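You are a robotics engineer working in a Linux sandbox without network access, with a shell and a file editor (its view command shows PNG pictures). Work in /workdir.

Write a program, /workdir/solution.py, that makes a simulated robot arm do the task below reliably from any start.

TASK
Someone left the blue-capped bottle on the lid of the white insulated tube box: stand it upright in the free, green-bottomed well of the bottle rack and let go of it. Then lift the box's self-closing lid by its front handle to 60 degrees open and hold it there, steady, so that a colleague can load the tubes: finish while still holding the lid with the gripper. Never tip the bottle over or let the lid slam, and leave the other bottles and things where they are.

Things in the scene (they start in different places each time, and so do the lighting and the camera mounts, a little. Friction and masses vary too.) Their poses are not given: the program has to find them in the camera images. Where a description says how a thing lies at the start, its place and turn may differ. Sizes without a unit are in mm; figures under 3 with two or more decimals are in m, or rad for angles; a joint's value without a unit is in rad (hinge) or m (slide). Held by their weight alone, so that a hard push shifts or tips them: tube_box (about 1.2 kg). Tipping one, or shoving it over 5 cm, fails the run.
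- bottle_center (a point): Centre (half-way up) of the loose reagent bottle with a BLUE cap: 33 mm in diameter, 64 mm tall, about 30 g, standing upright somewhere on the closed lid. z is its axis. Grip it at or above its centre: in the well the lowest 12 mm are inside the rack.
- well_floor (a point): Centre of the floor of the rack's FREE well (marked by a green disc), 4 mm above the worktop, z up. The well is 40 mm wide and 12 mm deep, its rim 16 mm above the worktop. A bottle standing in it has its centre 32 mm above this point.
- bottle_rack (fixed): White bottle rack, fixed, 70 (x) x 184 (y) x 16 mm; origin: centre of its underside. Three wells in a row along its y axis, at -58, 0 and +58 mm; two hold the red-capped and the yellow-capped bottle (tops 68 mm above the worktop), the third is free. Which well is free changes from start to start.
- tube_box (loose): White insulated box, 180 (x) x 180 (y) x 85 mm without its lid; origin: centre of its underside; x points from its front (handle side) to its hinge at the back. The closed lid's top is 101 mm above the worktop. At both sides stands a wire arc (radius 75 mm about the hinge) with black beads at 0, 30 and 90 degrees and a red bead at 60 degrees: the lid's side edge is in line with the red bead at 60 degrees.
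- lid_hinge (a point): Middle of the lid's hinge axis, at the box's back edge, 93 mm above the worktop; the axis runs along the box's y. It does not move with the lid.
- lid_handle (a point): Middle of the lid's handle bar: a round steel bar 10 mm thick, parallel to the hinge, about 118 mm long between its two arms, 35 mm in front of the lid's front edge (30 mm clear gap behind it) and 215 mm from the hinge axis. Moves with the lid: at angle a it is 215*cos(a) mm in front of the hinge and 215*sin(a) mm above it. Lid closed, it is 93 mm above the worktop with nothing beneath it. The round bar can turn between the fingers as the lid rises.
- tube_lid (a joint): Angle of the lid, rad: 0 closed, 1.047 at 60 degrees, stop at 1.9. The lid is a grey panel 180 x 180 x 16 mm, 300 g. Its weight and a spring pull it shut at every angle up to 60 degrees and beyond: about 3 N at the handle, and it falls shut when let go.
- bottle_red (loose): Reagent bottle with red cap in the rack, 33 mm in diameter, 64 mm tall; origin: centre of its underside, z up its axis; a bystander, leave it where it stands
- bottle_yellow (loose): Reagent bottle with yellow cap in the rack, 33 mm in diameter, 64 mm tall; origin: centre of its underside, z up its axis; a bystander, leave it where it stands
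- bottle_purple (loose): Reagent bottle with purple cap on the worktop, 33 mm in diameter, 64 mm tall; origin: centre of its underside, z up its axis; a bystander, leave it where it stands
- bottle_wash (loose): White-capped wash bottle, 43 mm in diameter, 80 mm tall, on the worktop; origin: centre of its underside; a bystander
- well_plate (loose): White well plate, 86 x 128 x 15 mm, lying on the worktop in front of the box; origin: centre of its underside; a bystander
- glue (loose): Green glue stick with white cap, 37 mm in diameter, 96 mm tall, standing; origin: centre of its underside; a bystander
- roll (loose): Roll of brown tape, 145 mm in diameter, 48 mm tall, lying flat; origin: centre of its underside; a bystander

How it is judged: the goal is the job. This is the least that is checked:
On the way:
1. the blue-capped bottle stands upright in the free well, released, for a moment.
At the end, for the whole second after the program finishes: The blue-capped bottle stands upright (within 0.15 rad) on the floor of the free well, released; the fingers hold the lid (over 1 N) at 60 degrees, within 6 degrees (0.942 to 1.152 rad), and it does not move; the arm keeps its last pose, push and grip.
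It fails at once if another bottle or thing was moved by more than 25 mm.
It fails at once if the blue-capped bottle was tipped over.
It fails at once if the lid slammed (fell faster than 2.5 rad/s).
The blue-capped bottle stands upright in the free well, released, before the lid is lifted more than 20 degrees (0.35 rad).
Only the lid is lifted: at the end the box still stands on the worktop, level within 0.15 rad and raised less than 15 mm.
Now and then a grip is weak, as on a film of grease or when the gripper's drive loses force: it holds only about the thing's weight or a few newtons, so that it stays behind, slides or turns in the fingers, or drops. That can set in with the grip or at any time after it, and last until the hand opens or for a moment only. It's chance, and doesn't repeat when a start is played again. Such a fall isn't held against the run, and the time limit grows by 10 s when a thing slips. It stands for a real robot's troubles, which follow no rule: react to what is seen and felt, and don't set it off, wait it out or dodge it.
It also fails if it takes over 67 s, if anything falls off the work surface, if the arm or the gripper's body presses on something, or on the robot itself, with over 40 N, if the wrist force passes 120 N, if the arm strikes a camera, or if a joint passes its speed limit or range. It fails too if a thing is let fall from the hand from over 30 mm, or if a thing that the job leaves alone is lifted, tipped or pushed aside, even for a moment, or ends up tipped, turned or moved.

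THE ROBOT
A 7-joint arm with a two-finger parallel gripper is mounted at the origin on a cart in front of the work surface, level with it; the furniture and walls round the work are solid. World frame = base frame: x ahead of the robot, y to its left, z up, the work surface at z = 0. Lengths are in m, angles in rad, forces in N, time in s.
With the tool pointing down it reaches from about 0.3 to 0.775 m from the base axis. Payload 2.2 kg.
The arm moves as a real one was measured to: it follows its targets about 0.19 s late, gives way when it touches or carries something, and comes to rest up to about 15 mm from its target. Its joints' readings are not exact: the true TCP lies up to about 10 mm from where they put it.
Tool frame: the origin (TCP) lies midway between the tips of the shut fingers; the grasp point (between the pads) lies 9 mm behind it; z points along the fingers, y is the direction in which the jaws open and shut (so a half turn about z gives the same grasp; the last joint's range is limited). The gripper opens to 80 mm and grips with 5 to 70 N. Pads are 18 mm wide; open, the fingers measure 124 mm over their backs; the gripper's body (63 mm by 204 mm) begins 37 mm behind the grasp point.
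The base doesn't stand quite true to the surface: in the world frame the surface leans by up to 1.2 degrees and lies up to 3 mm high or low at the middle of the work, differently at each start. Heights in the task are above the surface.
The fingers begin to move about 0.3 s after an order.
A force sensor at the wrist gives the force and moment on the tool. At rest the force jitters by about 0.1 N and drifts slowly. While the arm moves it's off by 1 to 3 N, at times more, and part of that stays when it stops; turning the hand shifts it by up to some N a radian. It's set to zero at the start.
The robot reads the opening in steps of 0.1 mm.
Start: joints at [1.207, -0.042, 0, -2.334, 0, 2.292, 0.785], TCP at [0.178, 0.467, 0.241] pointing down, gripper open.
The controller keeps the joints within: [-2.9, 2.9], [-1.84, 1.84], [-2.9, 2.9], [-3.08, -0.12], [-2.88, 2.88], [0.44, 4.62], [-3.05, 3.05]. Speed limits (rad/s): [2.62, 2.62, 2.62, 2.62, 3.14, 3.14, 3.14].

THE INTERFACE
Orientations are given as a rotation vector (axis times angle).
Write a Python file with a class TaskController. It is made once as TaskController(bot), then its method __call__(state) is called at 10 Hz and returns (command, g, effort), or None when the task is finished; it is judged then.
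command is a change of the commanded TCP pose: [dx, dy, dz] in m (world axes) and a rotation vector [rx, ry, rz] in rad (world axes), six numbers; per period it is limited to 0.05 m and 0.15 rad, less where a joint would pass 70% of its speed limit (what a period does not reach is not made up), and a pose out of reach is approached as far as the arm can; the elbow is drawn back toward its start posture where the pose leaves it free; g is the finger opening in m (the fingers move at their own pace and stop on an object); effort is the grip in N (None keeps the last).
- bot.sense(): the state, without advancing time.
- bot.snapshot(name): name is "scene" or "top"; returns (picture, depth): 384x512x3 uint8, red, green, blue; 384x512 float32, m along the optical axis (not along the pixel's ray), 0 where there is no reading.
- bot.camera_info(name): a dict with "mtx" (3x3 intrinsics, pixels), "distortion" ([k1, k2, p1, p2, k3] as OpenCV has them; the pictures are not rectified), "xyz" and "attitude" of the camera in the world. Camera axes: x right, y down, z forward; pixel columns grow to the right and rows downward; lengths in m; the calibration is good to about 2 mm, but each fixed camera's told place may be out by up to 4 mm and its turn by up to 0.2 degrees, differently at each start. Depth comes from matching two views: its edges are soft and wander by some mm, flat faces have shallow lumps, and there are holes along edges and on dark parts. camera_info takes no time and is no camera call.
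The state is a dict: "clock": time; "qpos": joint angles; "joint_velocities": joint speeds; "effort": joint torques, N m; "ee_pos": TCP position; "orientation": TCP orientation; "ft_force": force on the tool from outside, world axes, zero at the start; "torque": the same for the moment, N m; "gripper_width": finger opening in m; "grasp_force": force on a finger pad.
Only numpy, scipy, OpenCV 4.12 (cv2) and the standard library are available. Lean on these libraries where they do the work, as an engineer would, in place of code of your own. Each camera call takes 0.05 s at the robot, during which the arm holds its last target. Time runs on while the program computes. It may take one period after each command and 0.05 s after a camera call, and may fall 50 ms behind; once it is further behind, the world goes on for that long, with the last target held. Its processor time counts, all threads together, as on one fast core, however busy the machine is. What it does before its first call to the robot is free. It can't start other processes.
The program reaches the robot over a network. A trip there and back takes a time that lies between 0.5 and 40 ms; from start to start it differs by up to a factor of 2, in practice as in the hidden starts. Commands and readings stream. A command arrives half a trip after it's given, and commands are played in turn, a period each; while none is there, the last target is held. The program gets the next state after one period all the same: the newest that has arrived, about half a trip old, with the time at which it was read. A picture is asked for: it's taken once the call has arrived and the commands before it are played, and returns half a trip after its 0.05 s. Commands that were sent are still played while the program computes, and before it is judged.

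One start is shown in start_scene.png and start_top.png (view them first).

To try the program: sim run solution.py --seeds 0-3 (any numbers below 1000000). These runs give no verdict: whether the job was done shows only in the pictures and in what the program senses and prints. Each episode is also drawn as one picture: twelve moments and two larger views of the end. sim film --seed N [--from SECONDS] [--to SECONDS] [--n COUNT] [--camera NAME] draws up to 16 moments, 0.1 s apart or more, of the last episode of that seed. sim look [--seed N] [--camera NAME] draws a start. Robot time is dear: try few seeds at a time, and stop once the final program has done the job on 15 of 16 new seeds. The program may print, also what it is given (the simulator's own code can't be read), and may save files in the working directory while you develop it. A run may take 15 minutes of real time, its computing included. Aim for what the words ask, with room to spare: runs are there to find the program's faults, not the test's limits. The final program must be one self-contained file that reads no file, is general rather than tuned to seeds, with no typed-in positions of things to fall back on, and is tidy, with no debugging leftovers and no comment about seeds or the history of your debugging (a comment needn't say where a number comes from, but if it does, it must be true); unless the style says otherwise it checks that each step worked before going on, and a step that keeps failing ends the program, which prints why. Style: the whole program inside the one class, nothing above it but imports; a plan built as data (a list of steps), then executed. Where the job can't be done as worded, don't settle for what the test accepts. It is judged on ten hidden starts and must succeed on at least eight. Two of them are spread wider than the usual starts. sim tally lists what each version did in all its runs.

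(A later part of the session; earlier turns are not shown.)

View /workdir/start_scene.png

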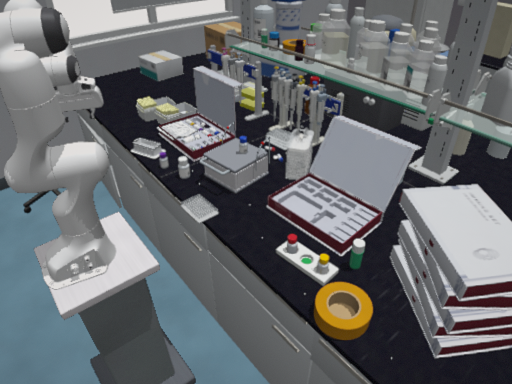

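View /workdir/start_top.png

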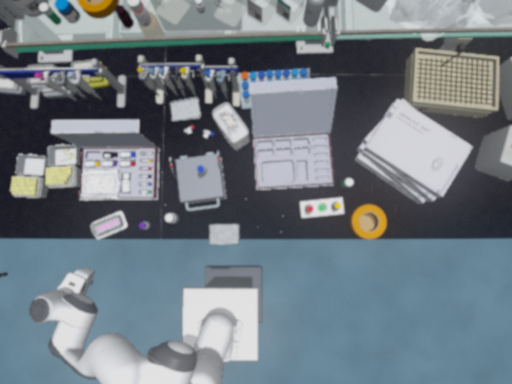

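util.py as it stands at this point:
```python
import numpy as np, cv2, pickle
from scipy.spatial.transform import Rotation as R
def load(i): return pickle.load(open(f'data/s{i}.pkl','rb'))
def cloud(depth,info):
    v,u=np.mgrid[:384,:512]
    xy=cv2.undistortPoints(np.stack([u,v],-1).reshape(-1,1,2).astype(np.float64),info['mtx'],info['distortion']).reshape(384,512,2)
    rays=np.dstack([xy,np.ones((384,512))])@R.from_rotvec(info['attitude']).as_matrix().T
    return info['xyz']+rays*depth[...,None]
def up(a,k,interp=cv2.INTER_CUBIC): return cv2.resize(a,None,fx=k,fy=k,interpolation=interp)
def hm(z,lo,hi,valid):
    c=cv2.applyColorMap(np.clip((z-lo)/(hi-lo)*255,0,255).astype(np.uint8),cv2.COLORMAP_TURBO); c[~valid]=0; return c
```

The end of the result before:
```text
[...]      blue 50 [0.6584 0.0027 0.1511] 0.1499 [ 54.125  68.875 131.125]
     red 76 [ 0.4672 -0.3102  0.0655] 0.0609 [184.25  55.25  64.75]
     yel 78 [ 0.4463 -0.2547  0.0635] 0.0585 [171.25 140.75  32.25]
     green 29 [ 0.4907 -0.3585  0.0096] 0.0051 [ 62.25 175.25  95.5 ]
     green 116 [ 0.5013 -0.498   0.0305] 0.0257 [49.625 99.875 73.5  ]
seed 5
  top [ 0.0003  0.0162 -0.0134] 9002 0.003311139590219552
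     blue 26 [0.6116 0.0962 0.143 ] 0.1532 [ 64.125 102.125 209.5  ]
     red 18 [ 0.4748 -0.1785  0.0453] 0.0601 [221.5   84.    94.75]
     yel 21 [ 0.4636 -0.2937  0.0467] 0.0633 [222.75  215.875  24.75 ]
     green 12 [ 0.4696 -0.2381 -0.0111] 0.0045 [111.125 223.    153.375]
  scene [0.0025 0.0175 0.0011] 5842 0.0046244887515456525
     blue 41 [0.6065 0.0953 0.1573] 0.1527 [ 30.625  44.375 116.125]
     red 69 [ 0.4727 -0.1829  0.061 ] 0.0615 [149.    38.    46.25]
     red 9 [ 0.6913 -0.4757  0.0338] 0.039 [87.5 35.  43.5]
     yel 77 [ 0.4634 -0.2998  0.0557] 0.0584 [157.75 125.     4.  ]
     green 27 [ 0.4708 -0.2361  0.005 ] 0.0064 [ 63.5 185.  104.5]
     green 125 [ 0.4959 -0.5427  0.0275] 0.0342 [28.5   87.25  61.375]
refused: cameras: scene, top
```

```bash
cd /workdir; cat > ex1.py <<'E'
import numpy as np, pickle
from scipy.spatial.transform import Rotation as R
def ori(yaw,tilt=0,roll=0):
    return R.from_euler('z',yaw)*R.from_euler('y',-tilt)*R.from_euler('x',roll)*R.from_matrix([[0,1,0],[1,0,0],[0,0,-1]])
class TaskController:
    def __init__(s, bot):
        s.bot=bot; s.st=bot.sense(); s.p=s.st['ee_pos'].copy(); s.r=R.from_rotvec(s.st['orientation']); s.g=.08
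        s.log=[]; s.shots=[]; s.gen=s.run()
    def move(s,p,r,T):
        p0,r0=s.p.copy(),s.r; dr=(r*r0.inv()).as_rotvec(); n=int(T*10)
        for i in range(1,n+1):
            t=i/n; u=t*t*(3-2*t); pn=p0+(np.array(p)-p0)*u; rn=R.from_rotvec(dr*u)*r0
            c=np.r_[pn-s.p,(rn*s.r.inv()).as_rotvec()]; s.p,s.r=pn,rn
            yield c
    def wait(s,T):
        for i in range(int(T*10)): yield np.zeros(6)
    def shot(s,name):
        s.shots.append(dict(name=name,st=s.st,top=s.bot.snapshot('top'),scene=s.bot.snapshot('scene')))
        print(name,'err mm',((s.st['ee_pos']-s.p)*1e3).round(1),'rot',np.degrees((R.from_rotvec(s.st['orientation'])*s.r.inv()).as_rotvec()).round(2),'F',s.st['ft_force'].round(2),'q',s.st['qpos'].round(2))
    def run(s):
        s.shot('start')
        for name,p,r,g,T in [('a',(.5,.05,.26),ori(0),.08,2.5),('b',(.58,.045,.20),ori(0),.08,1),('c',(.58,.045,.20),ori(0),.0,.2),
              ('d',(.47,-.2,.22),ori(0),.03,1.5),('e',(.47,-.21,.11),ori(0),.03,1.2),('f',(.47,-.21,.11),ori(-.7),.08,1.2),
              ('g',(.47,-.21,.2),ori(0,.78),.06,2),('h',(.47,.04,.2),ori(0,.78),.06,2),('i',(.46,.05,.135),ori(0,.78),.04,1),('j',(.52,.05,.3),ori(0,.78),.01,2)]:
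            s.g=g
            yield from s.move(p,r,T); yield from s.wait(1.2); s.shot(name)
        pickle.dump(dict(log=s.log,shots=s.shots,top_info=s.bot.camera_info('top'),scene_info=s.bot.camera_info('scene')),open('data/ex1.pkl','wb'))
    def __call__(s,st):
        s.st=st; s.log.append((st,s.p.copy(),s.r.as_rotvec()))
        c=next(s.gen,None)
        return None if c is None else (c,s.g,20)
E
sim run ex1.py --seeds 0
cat > v3.py <<'E'
from util import *
d=pickle.load(open('data/ex1.pkl','rb'))
def proj(p,info):
    r=R.from_rotvec(info['attitude']).inv()
    return cv2.projectPoints(np.array(p,float).reshape(-1,3),r.as_rotvec(),-r.apply(info['xyz']),info['mtx'],info['distortion'])[0].reshape(-1,2)
for n in ('scene','top'):
    T=[]
    for s in d['shots'][1:]:
        u,v=proj(s['st']['ee_pos'],d[n+'_info'])[0]; x0,y0=int(u)-35,int(v)-50
        t=up(s[n][0][y0:y0+80,x0:x0+70,::-1],6); cv2.circle(t,(int((u-x0+.5)*6),int((v-y0+.5)*6)),3,(255,0,255),-1); cv2.putText(t,s['name'],(5,20),0,.8,(0,255,0),2); T.append(t)
    T+= [T[0]*0]*2
    cv2.imwrite(f'pics/g_{n}.png',np.vstack([np.hstack(T[i:i+4]) for i in (0,4,8)]))
E
python3 v3.py
```

View /workdir/pics/g_scene.png

View /workdir/pics/g_top.png

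```text
seed 0: ran (29.34 s)
  peaks (forces smoothed over 0.04 s; joint_speed as a share of its limit): {'wrist_N': 0.99, 'joint_speed': 0.67}
  printed:
    start err mm [0. 0. 0.] rot [0. 0. 0.] F [0. 0. 0.] q [ 1.21 -0.04  0.   -2.33 -0.    2.29  0.79]
    a err mm [ 0.1 -1.5  0.1] rot [-0.68 -1.42 -0.27] F [-1.07  0.09 -0.16] q [ 0.43 -0.08 -0.32 -2.32 -0.05  2.27 -0.64]
    b err mm [-3.6 -0.8  0.9] rot [-0.3   0.42 -0.29] F [-1.04  0.1  -0.1 ] q [ 0.22  0.24 -0.15 -2.08  0.04  2.31 -0.73]
    c err mm [-3.5  0.7  0.5] rot [ 0.46  0.5  -0.32] F [-1.14  0.16  0.02] q [ 0.17  0.24 -0.09 -2.08  0.04  2.31 -0.73]
    d err mm [ 5.5  0.  -1.7] rot [ 0.69  0.53 -0.68] F [-0.87 -0.04  0.23] q [-0.24  0.05 -0.16 -2.29  0.02  2.32 -1.19]
    e err mm [-1.9  1.2  1.1] rot [-0.09  0.73 -0.3 ] F [-0.85  0.14  0.31] q [-0.35  0.25 -0.07 -2.35  0.02  2.59 -1.21]
    f err mm [-2.2  0.3  1.4] rot [0.03 0.64 0.99] F [ 0.62 -0.51  0.16] q [-0.33  0.25 -0.09 -2.35  0.04  2.59 -0.55]
    g err mm [  0.9  -4.6 -12.3] rot [ 1.37  5.09 -3.76] F [-0.5   0.09 -0.23] q [-0.68  0.05  0.34 -2.47  1.79  2.96 -2.79]
    h err mm [  6.1 -29.   -0.2] rot [ 2.58  3.33 -3.31] F [-0.79  0.37  0.06] q [-1.28 -0.51  1.52 -2.6   2.13  2.87 -2.36]
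    i err mm [  4.4 -28.4   1.1] rot [ 1.74  3.89 -3.03] F [-0.5   0.25 -0.02] q [-1.41 -0.82  1.76 -2.63  2.33  2.64 -2.3 ]
    j err mm [  4.3 -29.5   2.8] rot [ 1.74  3.45 -2.93] F [-0.57  0.07 -0.28] q [-0.91 -0.38  1.11 -2.56  1.25  3.   -1.62]
seed 0 drawn, picture: /workdir/pics/film_7_0.png
1 run
```

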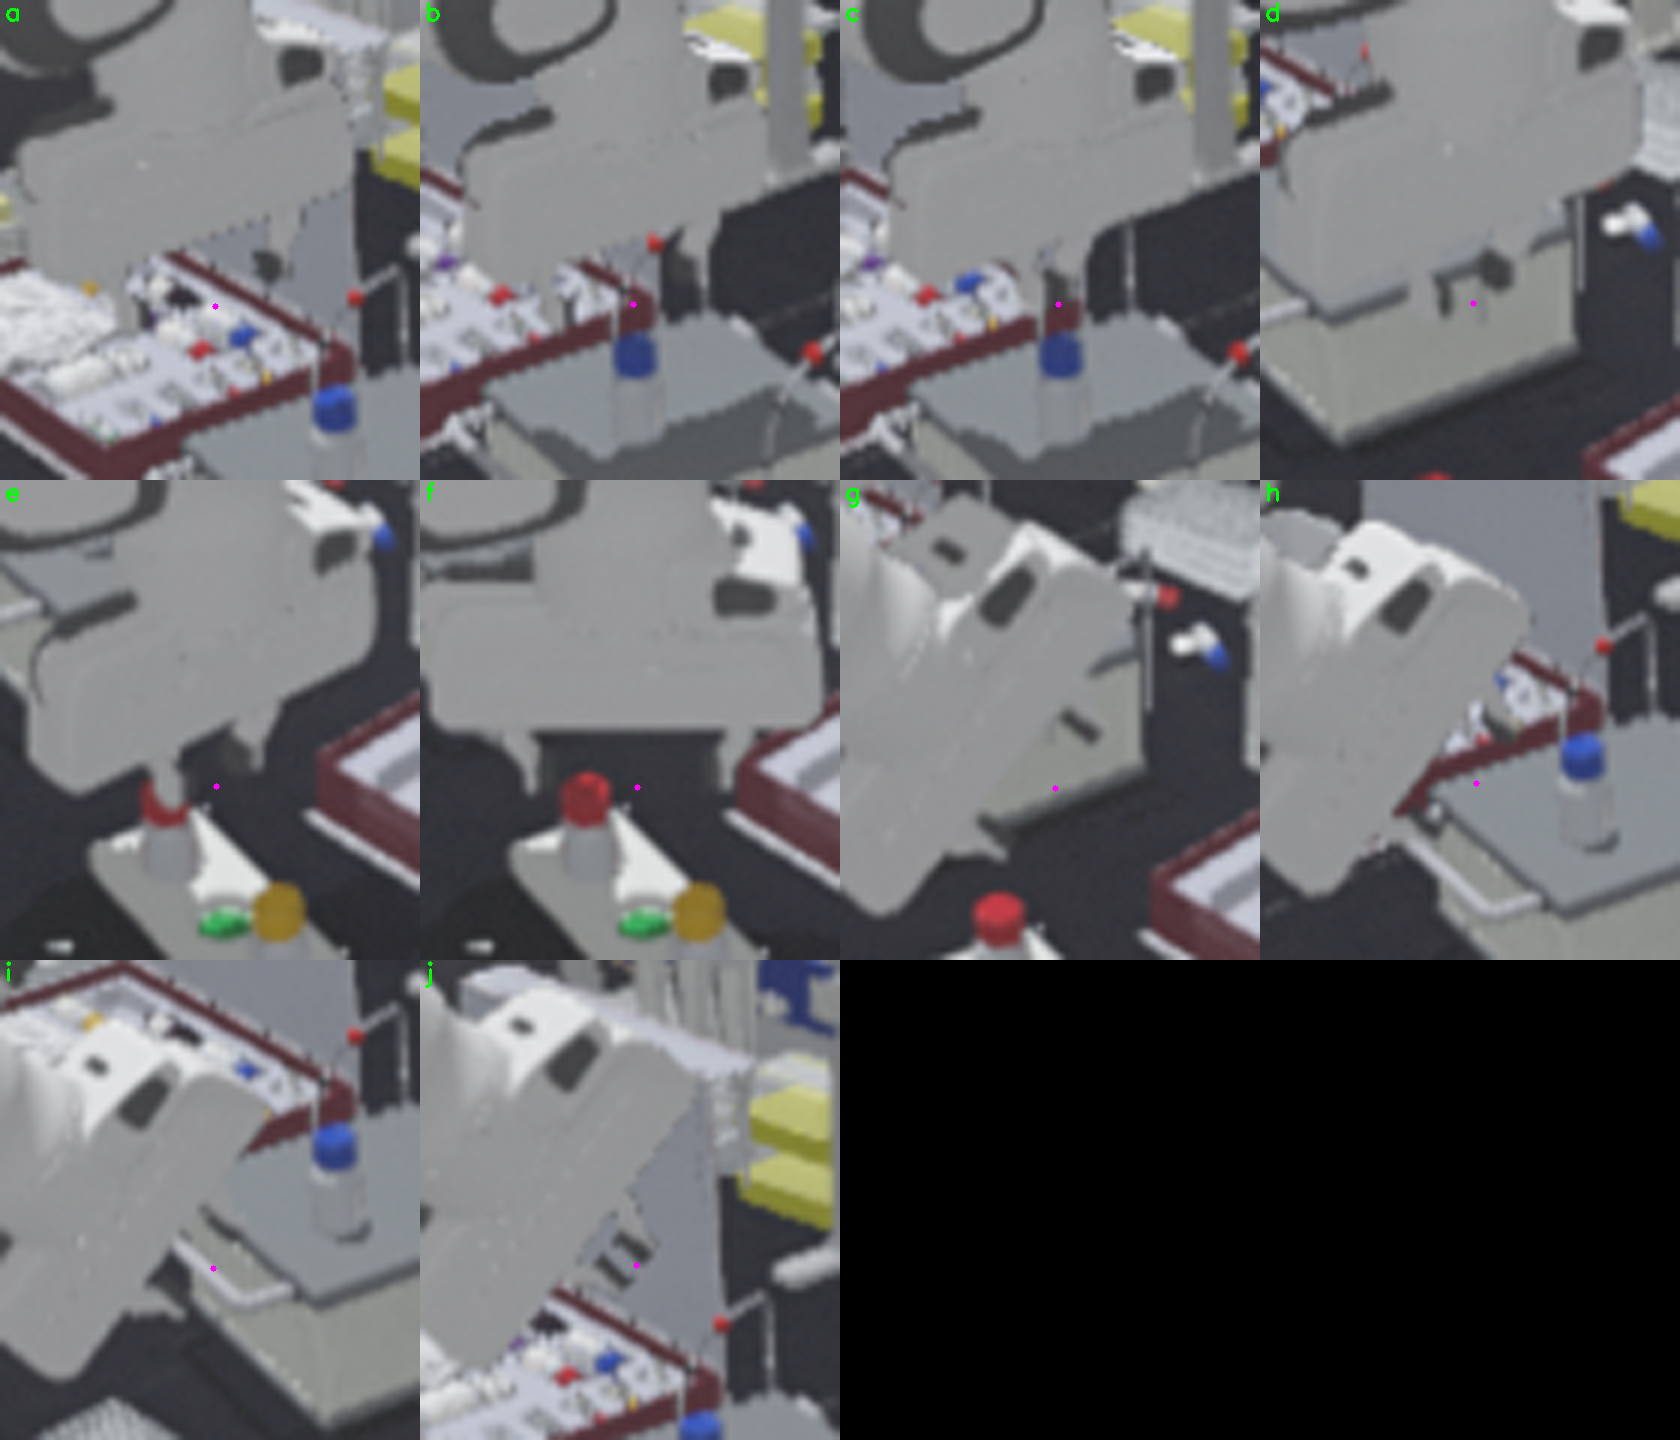

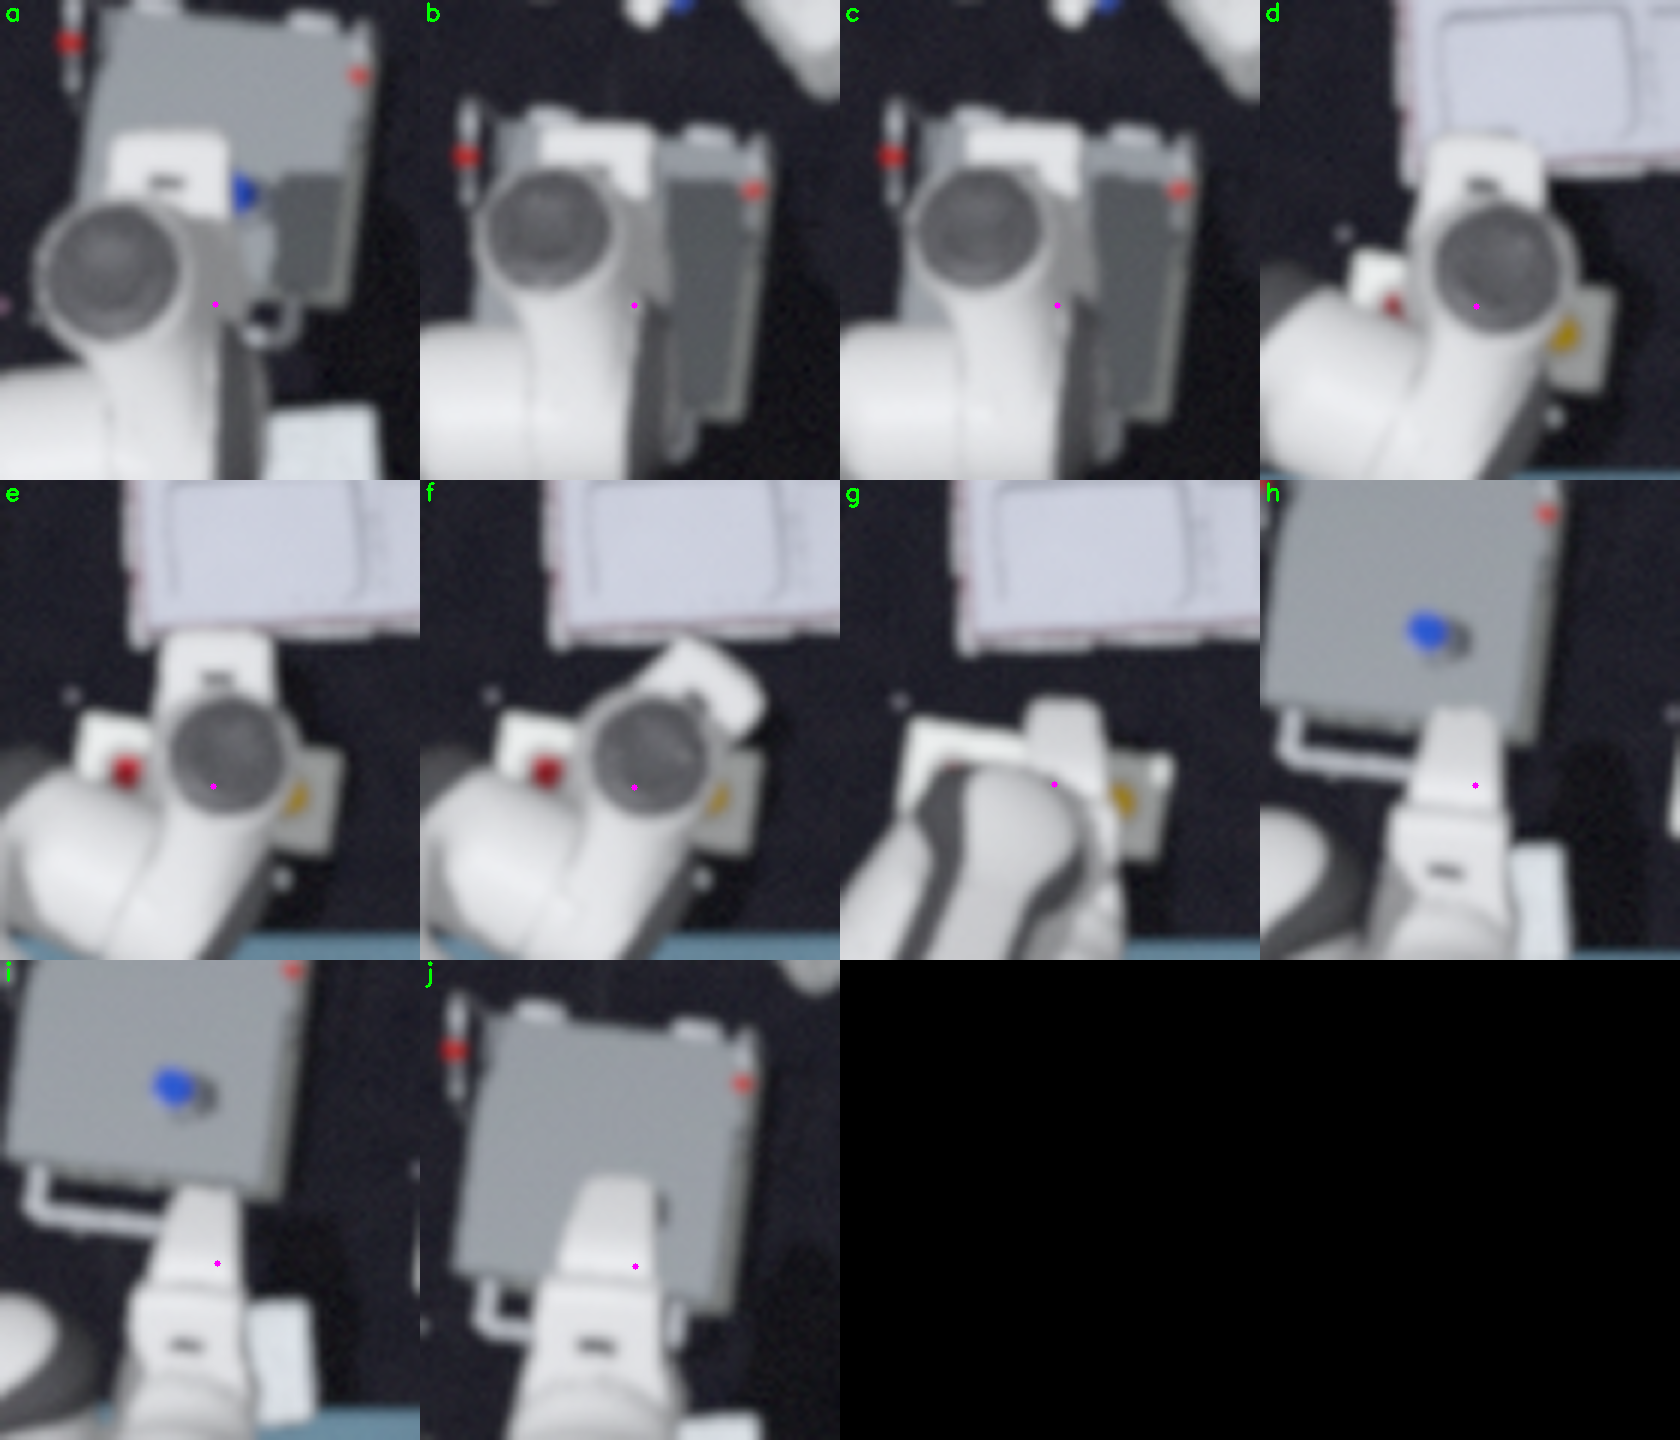

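```bash
cd /workdir; cat > v4.py <<'E'
from util import *
np.set_printoptions(precision=2,suppress=True,linewidth=170)
d=pickle.load(open('data/ex1.pkl','rb'))
for st,p,r in d['log'][15:125]:
    print('%.2f'%st['clock'],p*1e3,(st['ee_pos']-p)*1e3,st['ft_force'],st['qpos'][2].round(2),round(st['gripper_width'],4),round(st['grasp_force'],1))
T=[]
for i in (0,1):
  d=load(i)
  row=[]
  for k in range(3):
    dp=d['scene'][k][1]; P=cloud(dp,d['scene_info']); z=cv2.medianBlur(P[...,2].astype(np.float32),5)
    row.append(hm(z,-.015,.015,dp>0))
  T.append(np.hstack(row))
cv2.imwrite('pics/lumps.png',np.vstack(T))
E
python3 v4.py
```

View /workdir/pics/lumps.png

```text
1.62 [386.81 196.95 253.66] [-28.27  53.01  -3.69] [0.28 2.   2.04] -0.3 0.08 0.0
1.73 [404.98 173.36 254.68] [-29.29  50.36  -4.34] [ 0.55  1.48 -0.61] -0.33 0.08 0.0
1.82 [422.29 150.89 255.65] [-30.99  47.04  -4.94] [-0.46  0.5  -0.24] -0.37 0.08 0.0
1.93 [438.49 129.86 256.56] [-32.15  43.83  -3.52] [1.08 0.61 0.  ] -0.4 0.08 0.0
2.02 [453.33 110.6  257.39] [-31.86  40.3   -1.27] [ 0.42  0.23 -0.67] -0.42 0.08 0.0
2.12 [466.56  93.42 258.13] [-30.17  35.87   0.47] [-1.99  0.37  0.61] -0.44 0.08 0.0
2.23 [477.94  78.64 258.77] [-27.5   30.51   1.4 ] [-1.82 -0.67  0.69] -0.46 0.08 0.0
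2.33 [487.22  66.59 259.28] [-24.    24.67   1.79] [-0.5   1.33  0.94] -0.47 0.08 0.0
2.42 [494.16  57.59 259.67] [-19.83  18.97   1.84] [-0.7   0.02 -1.03] -0.48 0.08 0.0
2.52 [498.5   51.95 259.92] [-14.79  12.86   1.73] [-2.1  -0.55 -0.14] -0.48 0.08 0.0
2.62 [500.  50. 260.] [-8.83  5.61  1.43] [-0.4  -0.56 -0.09] -0.48 0.08 0.0
2.73 [500.  50. 260.] [-3.68 -0.6   0.98] [-0.25  0.26 -1.31] -0.48 0.08 0.0
2.83 [500.  50. 260.] [-0.98 -3.02  0.46] [-0.96  0.05 -0.09] -0.46 0.08 0.0
2.92 [500.  50. 260.] [-0.01 -2.74  0.04] [-0.43 -0.05 -0.23] -0.45 0.08 0.0
3.02 [500.  50. 260.] [ 0.16 -1.71 -0.17] [-1.01 -0.11  0.32] -0.43 0.08 0.0
3.12 [500.  50. 260.] [ 0.11 -1.09 -0.19] [-0.77  0.36 -0.37] -0.42 0.08 0.0
3.23 [500.  50. 260.] [ 0.07 -1.02 -0.07] [-0.8  -0.09 -0.18] -0.4 0.08 0.0
3.33 [500.  50. 260.] [ 0.07 -1.22  0.07] [-0.7  -0.12 -0.22] -0.39 0.08 0.0
3.42 [500.  50. 260.] [ 0.07 -1.43  0.16] [-0.98  0.02 -0.09] -0.37 0.08 0.0
3.52 [500.  50. 260.] [ 0.08 -1.52  0.2 ] [-0.85  0.13 -0.29] -0.36 0.08 0.0
3.62 [500.  50. 260.] [ 0.07 -1.53  0.19] [-1.04  0.15 -0.25] -0.35 0.08 0.0
3.73 [500.  50. 260.] [ 0.06 -1.53  0.16] [-1.26  0.1  -0.13] -0.34 0.08 0.0
3.83 [500.  50. 260.] [ 0.05 -1.53  0.13] [-1.07  0.09 -0.16] -0.32 0.08 0.0
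4.05 [502.24  49.86 258.32] [-2.18 -1.56  1.75] [-1.02  0.13 -0.18] -0.3 0.08 0.0
4.15 [508.32  49.48 253.76] [-8.07 -1.24  6.1 ] [-1.2   0.07 -0.11] -0.3 0.08 0.0
4.25 [517.28  48.92 247.04] [-15.79  -0.77  11.91] [-1.24 -0.27  0.59] -0.29 0.08 0.0
4.35 [528.16  48.24 238.88] [-23.42  -0.53  17.65] [-1.47 -0.39 -0.54] -0.28 0.08 0.0
4.45 [540.   47.5 230. ] [-29.6   -0.59  22.13] [-0.92  0.79 -0.54] -0.28 0.08 0.0
4.55 [551.84  46.76 221.12] [-33.17  -0.75  24.73] [-0.37  1.32 -0.67] -0.27 0.08 0.0
4.65 [562.72  46.08 212.96] [-33.34  -0.89  24.95] [-0.48 -0.07 -0.31] -0.26 0.08 0.0
4.75 [571.68  45.52 206.24] [-30.87  -1.1   22.61] [-1.69 -1.2   0.84] -0.25 0.08 0.0
4.85 [577.76  45.14 201.68] [-26.    -1.42  18.04] [-0.63 -0.87 -0.64] -0.24 0.08 0.0
4.95 [580.  45. 200.] [-18.75  -1.89  11.59] [-0.31  0.31 -0.23] -0.23 0.08 0.0
5.05 [580.  45. 200.] [-11.66  -2.37   5.38] [-0.64 -0.32 -0.63] -0.22 0.08 0.0
5.15 [580.  45. 200.] [-7.37 -2.59  1.77] [-2.   -0.4  -1.31] -0.21 0.08 0.0
5.25 [580.  45. 200.] [-5.27 -2.42  0.61] [-1.05 -0.75  0.07] -0.21 0.08 0.0
5.35 [580.  45. 200.] [-4.42 -2.1   0.92] [-1.05  0.24  0.43] -0.2 0.08 0.0
5.45 [580.  45. 200.] [-3.92 -1.84  1.3 ] [-1.24  0.02  0.18] -0.19 0.08 0.0
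5.55 [580.  45. 200.] [-3.73 -1.66  1.38] [-1.09  0.04  0.34] -0.18 0.08 0.0
5.65 [580.  45. 200.] [-3.7  -1.5   1.29] [-1.35  0.11  0.13] -0.18 0.08 0.0
5.75 [580.  45. 200.] [-3.71 -1.35  1.19] [-1.01 -0.15  0.01] -0.17 0.08 0.0
5.85 [580.  45. 200.] [-3.7  -1.2   1.11] [-1.04 -0.02 -0.13] -0.16 0.08 0.0
5.95 [580.  45. 200.] [-3.67 -1.04  1.04] [-0.79 -0.02  0.03] -0.16 0.08 0.0
6.05 [580.  45. 200.] [-3.65 -0.9   0.99] [-1.09  0.01  0.06] -0.15 0.08 0.0
6.15 [580.  45. 200.] [-3.62 -0.76  0.94] [-1.04  0.1  -0.1 ] -0.15 0.08 0.0
6.38 [580.  45. 200.] [-3.57 -0.61  0.87] [-1.02  0.09 -0.15] -0.14 0.08 0.0
6.48 [580.  45. 200.] [-3.56 -0.55  0.85] [-1.17  0.06 -0.08] -0.14 0.08 0.0
6.58 [580.  45. 200.] [-3.55 -0.35  0.82] [-1.1   0.01 -0.01] -0.13 0.08 0.0
6.68 [580.  45. 200.] [-3.55 -0.18  0.78] [-0.72  0.08  0.06] -0.13 0.0752 0.0
6.78 [580.  45. 200.] [-3.54 -0.08  0.75] [-1.14  0.2  -0.08] -0.12 0.0659 0.0
6.88 [580.  45. 200.] [-3.52  0.    0.72] [-1.05  0.22  0.03] -0.12 0.056 0.0
6.98 [580.  45. 200.] [-3.51  0.08  0.69] [-1.11  0.25  0.07] -0.12 0.0461 0.0
7.08 [580.  45. 200.] [-3.5   0.18  0.66] [-0.99  0.19 -0.09] -0.11 0.036 0.0
7.18 [580.  45. 200.] [-3.49  0.28  0.63] [-1.34  0.36  0.13] -0.11 0.026 0.0
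7.28 [580.  45. 200.] [-3.48  0.37  0.61] [-0.95  0.29 -0.09] -0.1 0.016 0.0
7.38 [580.  45. 200.] [-3.48  0.47  0.59] [-1.03  0.08  0.  ] -0.1 0.0061 0.0
7.48 [580.  45. 200.] [-3.47  0.56  0.57] [-0.96  0.25 -0.14] -0.1 0.0008 0.0
7.58 [580.  45. 200.] [-3.46  0.64  0.55] [-0.81  0.17 -0.11] -0.09 0.0004 0.0
7.68 [580.  45. 200.] [-3.46  0.72  0.54] [-1.14  0.16  0.02] -0.09 0.0004 0.0
7.91 [578.6   41.88 200.25] [-2.04  3.82  0.26] [-0.9   0.35 -0.02] -0.09 0.0004 0.0
8.01 [574.65  33.09 200.97] [ 1.95 11.99 -0.47] [-1.16  0.26 -0.1 ] -0.08 0.0004 0.0
8.11 [568.56  19.52 202.08] [ 8.27 22.56 -1.58] [-1.05  0.85  0.52] -0.08 0.0004 0.0
8.21 [560.71   2.03 203.51] [16.18 32.85 -3.24] [-2.09  1.94  0.81] -0.08 0.0051 0.0
8.31 [551.48 -18.52 205.19] [22.98 40.81 -5.59] [-0.68  0.44 -0.29] -0.09 0.0145 0.0
8.41 [541.28 -41.24 207.04] [27.89 45.36 -7.45] [-0.65  0.36  0.55] -0.09 0.0244 0.0
8.51 [530.49 -65.27 209.  ] [30.98 47.1  -8.29] [-1.38  2.93 -0.11] -0.1 0.0293 0.0
8.61 [519.51 -89.73 211.  ] [32.32 47.   -8.21] [-0.78 -1.6  -2.07] -0.12 0.03 0.0
8.71 [ 508.72 -113.76  212.96] [32.13 45.63 -7.62] [-0.86 -1.75  1.96] -0.14 0.03 0.0
8.81 [ 498.52 -136.48  214.81] [30.67 43.12 -6.83] [-0.15  0.41 -1.28] -0.15 0.03 0.0
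8.91 [ 489.29 -157.03  216.49] [28.16 39.36 -6.  ] [-1.33 -1.26  0.38] -0.17 0.03 0.0
9.01 [ 481.44 -174.52  217.92] [24.86 34.23 -5.14] [-0.63 -0.25  1.73] -0.18 0.03 0.0
9.11 [ 475.35 -188.09  219.03] [20.9  27.61 -4.27] [-2.43 -0.66  0.16] -0.2 0.03 0.0
9.21 [ 471.4  -196.88  219.75] [16.37 19.47 -3.37] [-2.39 -2.01 -1.3 ] -0.21 0.03 0.0
9.31 [ 470. -200.  220.] [11.29  9.75 -2.41] [-1.37 -1.38 -0.55] -0.21 0.03 0.0
9.41 [ 470. -200.  220.] [ 7.16  1.75 -1.65] [-1.73 -0.57  1.22] -0.21 0.03 0.0
9.51 [ 470. -200.  220.] [ 5.23 -1.73 -1.34] [-1.36 -0.15 -0.21] -0.21 0.03 0.0
9.61 [ 470. -200.  220.] [ 4.89 -2.03 -1.37] [-0.47 -0.28  0.44] -0.21 0.03 0.0
9.71 [ 470. -200.  220.] [ 5.25 -0.91 -1.49] [-1.1  -0.07 -0.27] -0.21 0.03 0.0
9.81 [ 470. -200.  220.] [ 5.6   0.03 -1.56] [-1.   -0.17  0.02] -0.2 0.03 0.0
9.91 [ 470. -200.  220.] [ 5.71  0.33 -1.59] [-1.   -0.07  0.04] -0.19 0.03 0.0
10.01 [ 470. -200.  220.] [ 5.66  0.23 -1.62] [-1.08 -0.04  0.03] -0.19 0.03 0.0
10.11 [ 470. -200.  220.] [ 5.58  0.06 -1.65] [-1.05 -0.09  0.15] -0.18 0.03 0.0
10.21 [ 470. -200.  220.] [ 5.54 -0.04 -1.67] [-0.96 -0.01  0.06] -0.17 0.03 0.0
10.31 [ 470. -200.  220.] [ 5.53 -0.04 -1.69] [-0.94 -0.22  0.08] -0.17 0.03 0.0
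10.41 [ 470. -200.  220.] [ 5.54 -0.01 -1.72] [-1.09 -0.02  0.2 ] -0.16 0.03 0.0
10.51 [ 470. -200.  220.] [ 5.54  0.02 -1.74] [-0.87 -0.04  0.23] -0.16 0.03 0.0
10.74 [ 470.   -200.2   217.84] [5.51 0.16 0.39] [-0.85 -0.2   0.27] -0.15 0.03 0.0
10.84 [ 470.   -200.74  211.85] [5.33 0.74 6.19] [-0.88 -0.23  0.09] -0.14 0.03 0.0
10.94 [ 470.   -201.56  202.81] [ 4.79  1.64 14.1 ] [-0.54 -0.3   0.18] -0.14 0.03 0.0
11.04 [ 470.   -202.59  191.48] [ 3.59  2.7  22.36] [-0.46 -0.3   0.88] -0.14 0.03 0.0
11.14 [ 470.   -203.76  178.62] [ 2.19  3.54 28.94] [-2.17  0.15  0.94] -0.13 0.03 0.0
11.24 [ 470. -205.  165.] [ 1.05  3.9  32.7 ] [-1.27  0.92  0.59] -0.13 0.03 0.0
11.34 [ 470.   -206.24  151.38] [ 0.24  3.88 33.76] [-1.48  0.2  -0.05] -0.12 0.03 0.0
11.44 [ 470.   -207.41  138.52] [-0.29  3.58 32.67] [-1.02 -1.15 -1.84] -0.12 0.03 0.0
11.54 [ 470.   -208.44  127.19] [-0.61  3.1  29.9 ] [-0.92 -1.08 -1.44] -0.12 0.03 0.0
11.64 [ 470.   -209.26  118.15] [-0.8   2.46 25.63] [-0.83 -0.91  1.95] -0.11 0.03 0.0
11.74 [ 470.   -209.8   112.16] [-0.96  1.74 19.8 ] [-0.17 -2.03  0.03] -0.11 0.03 0.0
11.84 [ 470. -210.  110.] [-1.38  1.07 12.23] [-1.38 -0.68 -0.04] -0.1 0.03 0.0
11.94 [ 470. -210.  110.] [-1.9   0.64  5.39] [ 0.06 -0.15 -0.57] -0.1 0.03 0.0
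12.04 [ 470. -210.  110.] [-2.29  0.56  1.95] [-1.14 -0.16 -0.67] -0.09 0.03 0.0
12.14 [ 470. -210.  110.] [-2.33  0.65  1.29] [-0.83  0.05  0.01] -0.09 0.03 0.0
12.24 [ 470. -210.  110.] [-2.17  0.74  1.3 ] [-0.91  0.22 -0.1 ] -0.09 0.03 0.0
12.34 [ 470. -210.  110.] [-2.1   0.84  1.28] [-0.95  0.23  0.08] -0.08 0.03 0.0
12.44 [ 470. -210.  110.] [-2.06  0.92  1.26] [-1.22  0.38  0.18] -0.08 0.03 0.0
12.54 [ 470. -210.  110.] [-2.03  0.97  1.24] [-0.99  0.24  0.11] -0.08 0.03 0.0
12.64 [ 470. -210.  110.] [-2.01  1.03  1.22] [-1.    0.22  0.2 ] -0.08 0.03 0.0
12.74 [ 470. -210.  110.] [-1.98  1.08  1.2 ] [-0.96  0.12  0.21] -0.07 0.03 0.0
12.84 [ 470. -210.  110.] [-1.96  1.13  1.17] [-0.99  0.24  0.21] -0.07 0.03 0.0
12.94 [ 470. -210.  110.] [-1.94  1.19  1.16] [-0.92  0.14  0.14] -0.07 0.03 0.0
13.04 [ 470. -210.  110.] [-1.91  1.24  1.14] [-0.85  0.14  0.31] -0.07 0.03 0.0
```

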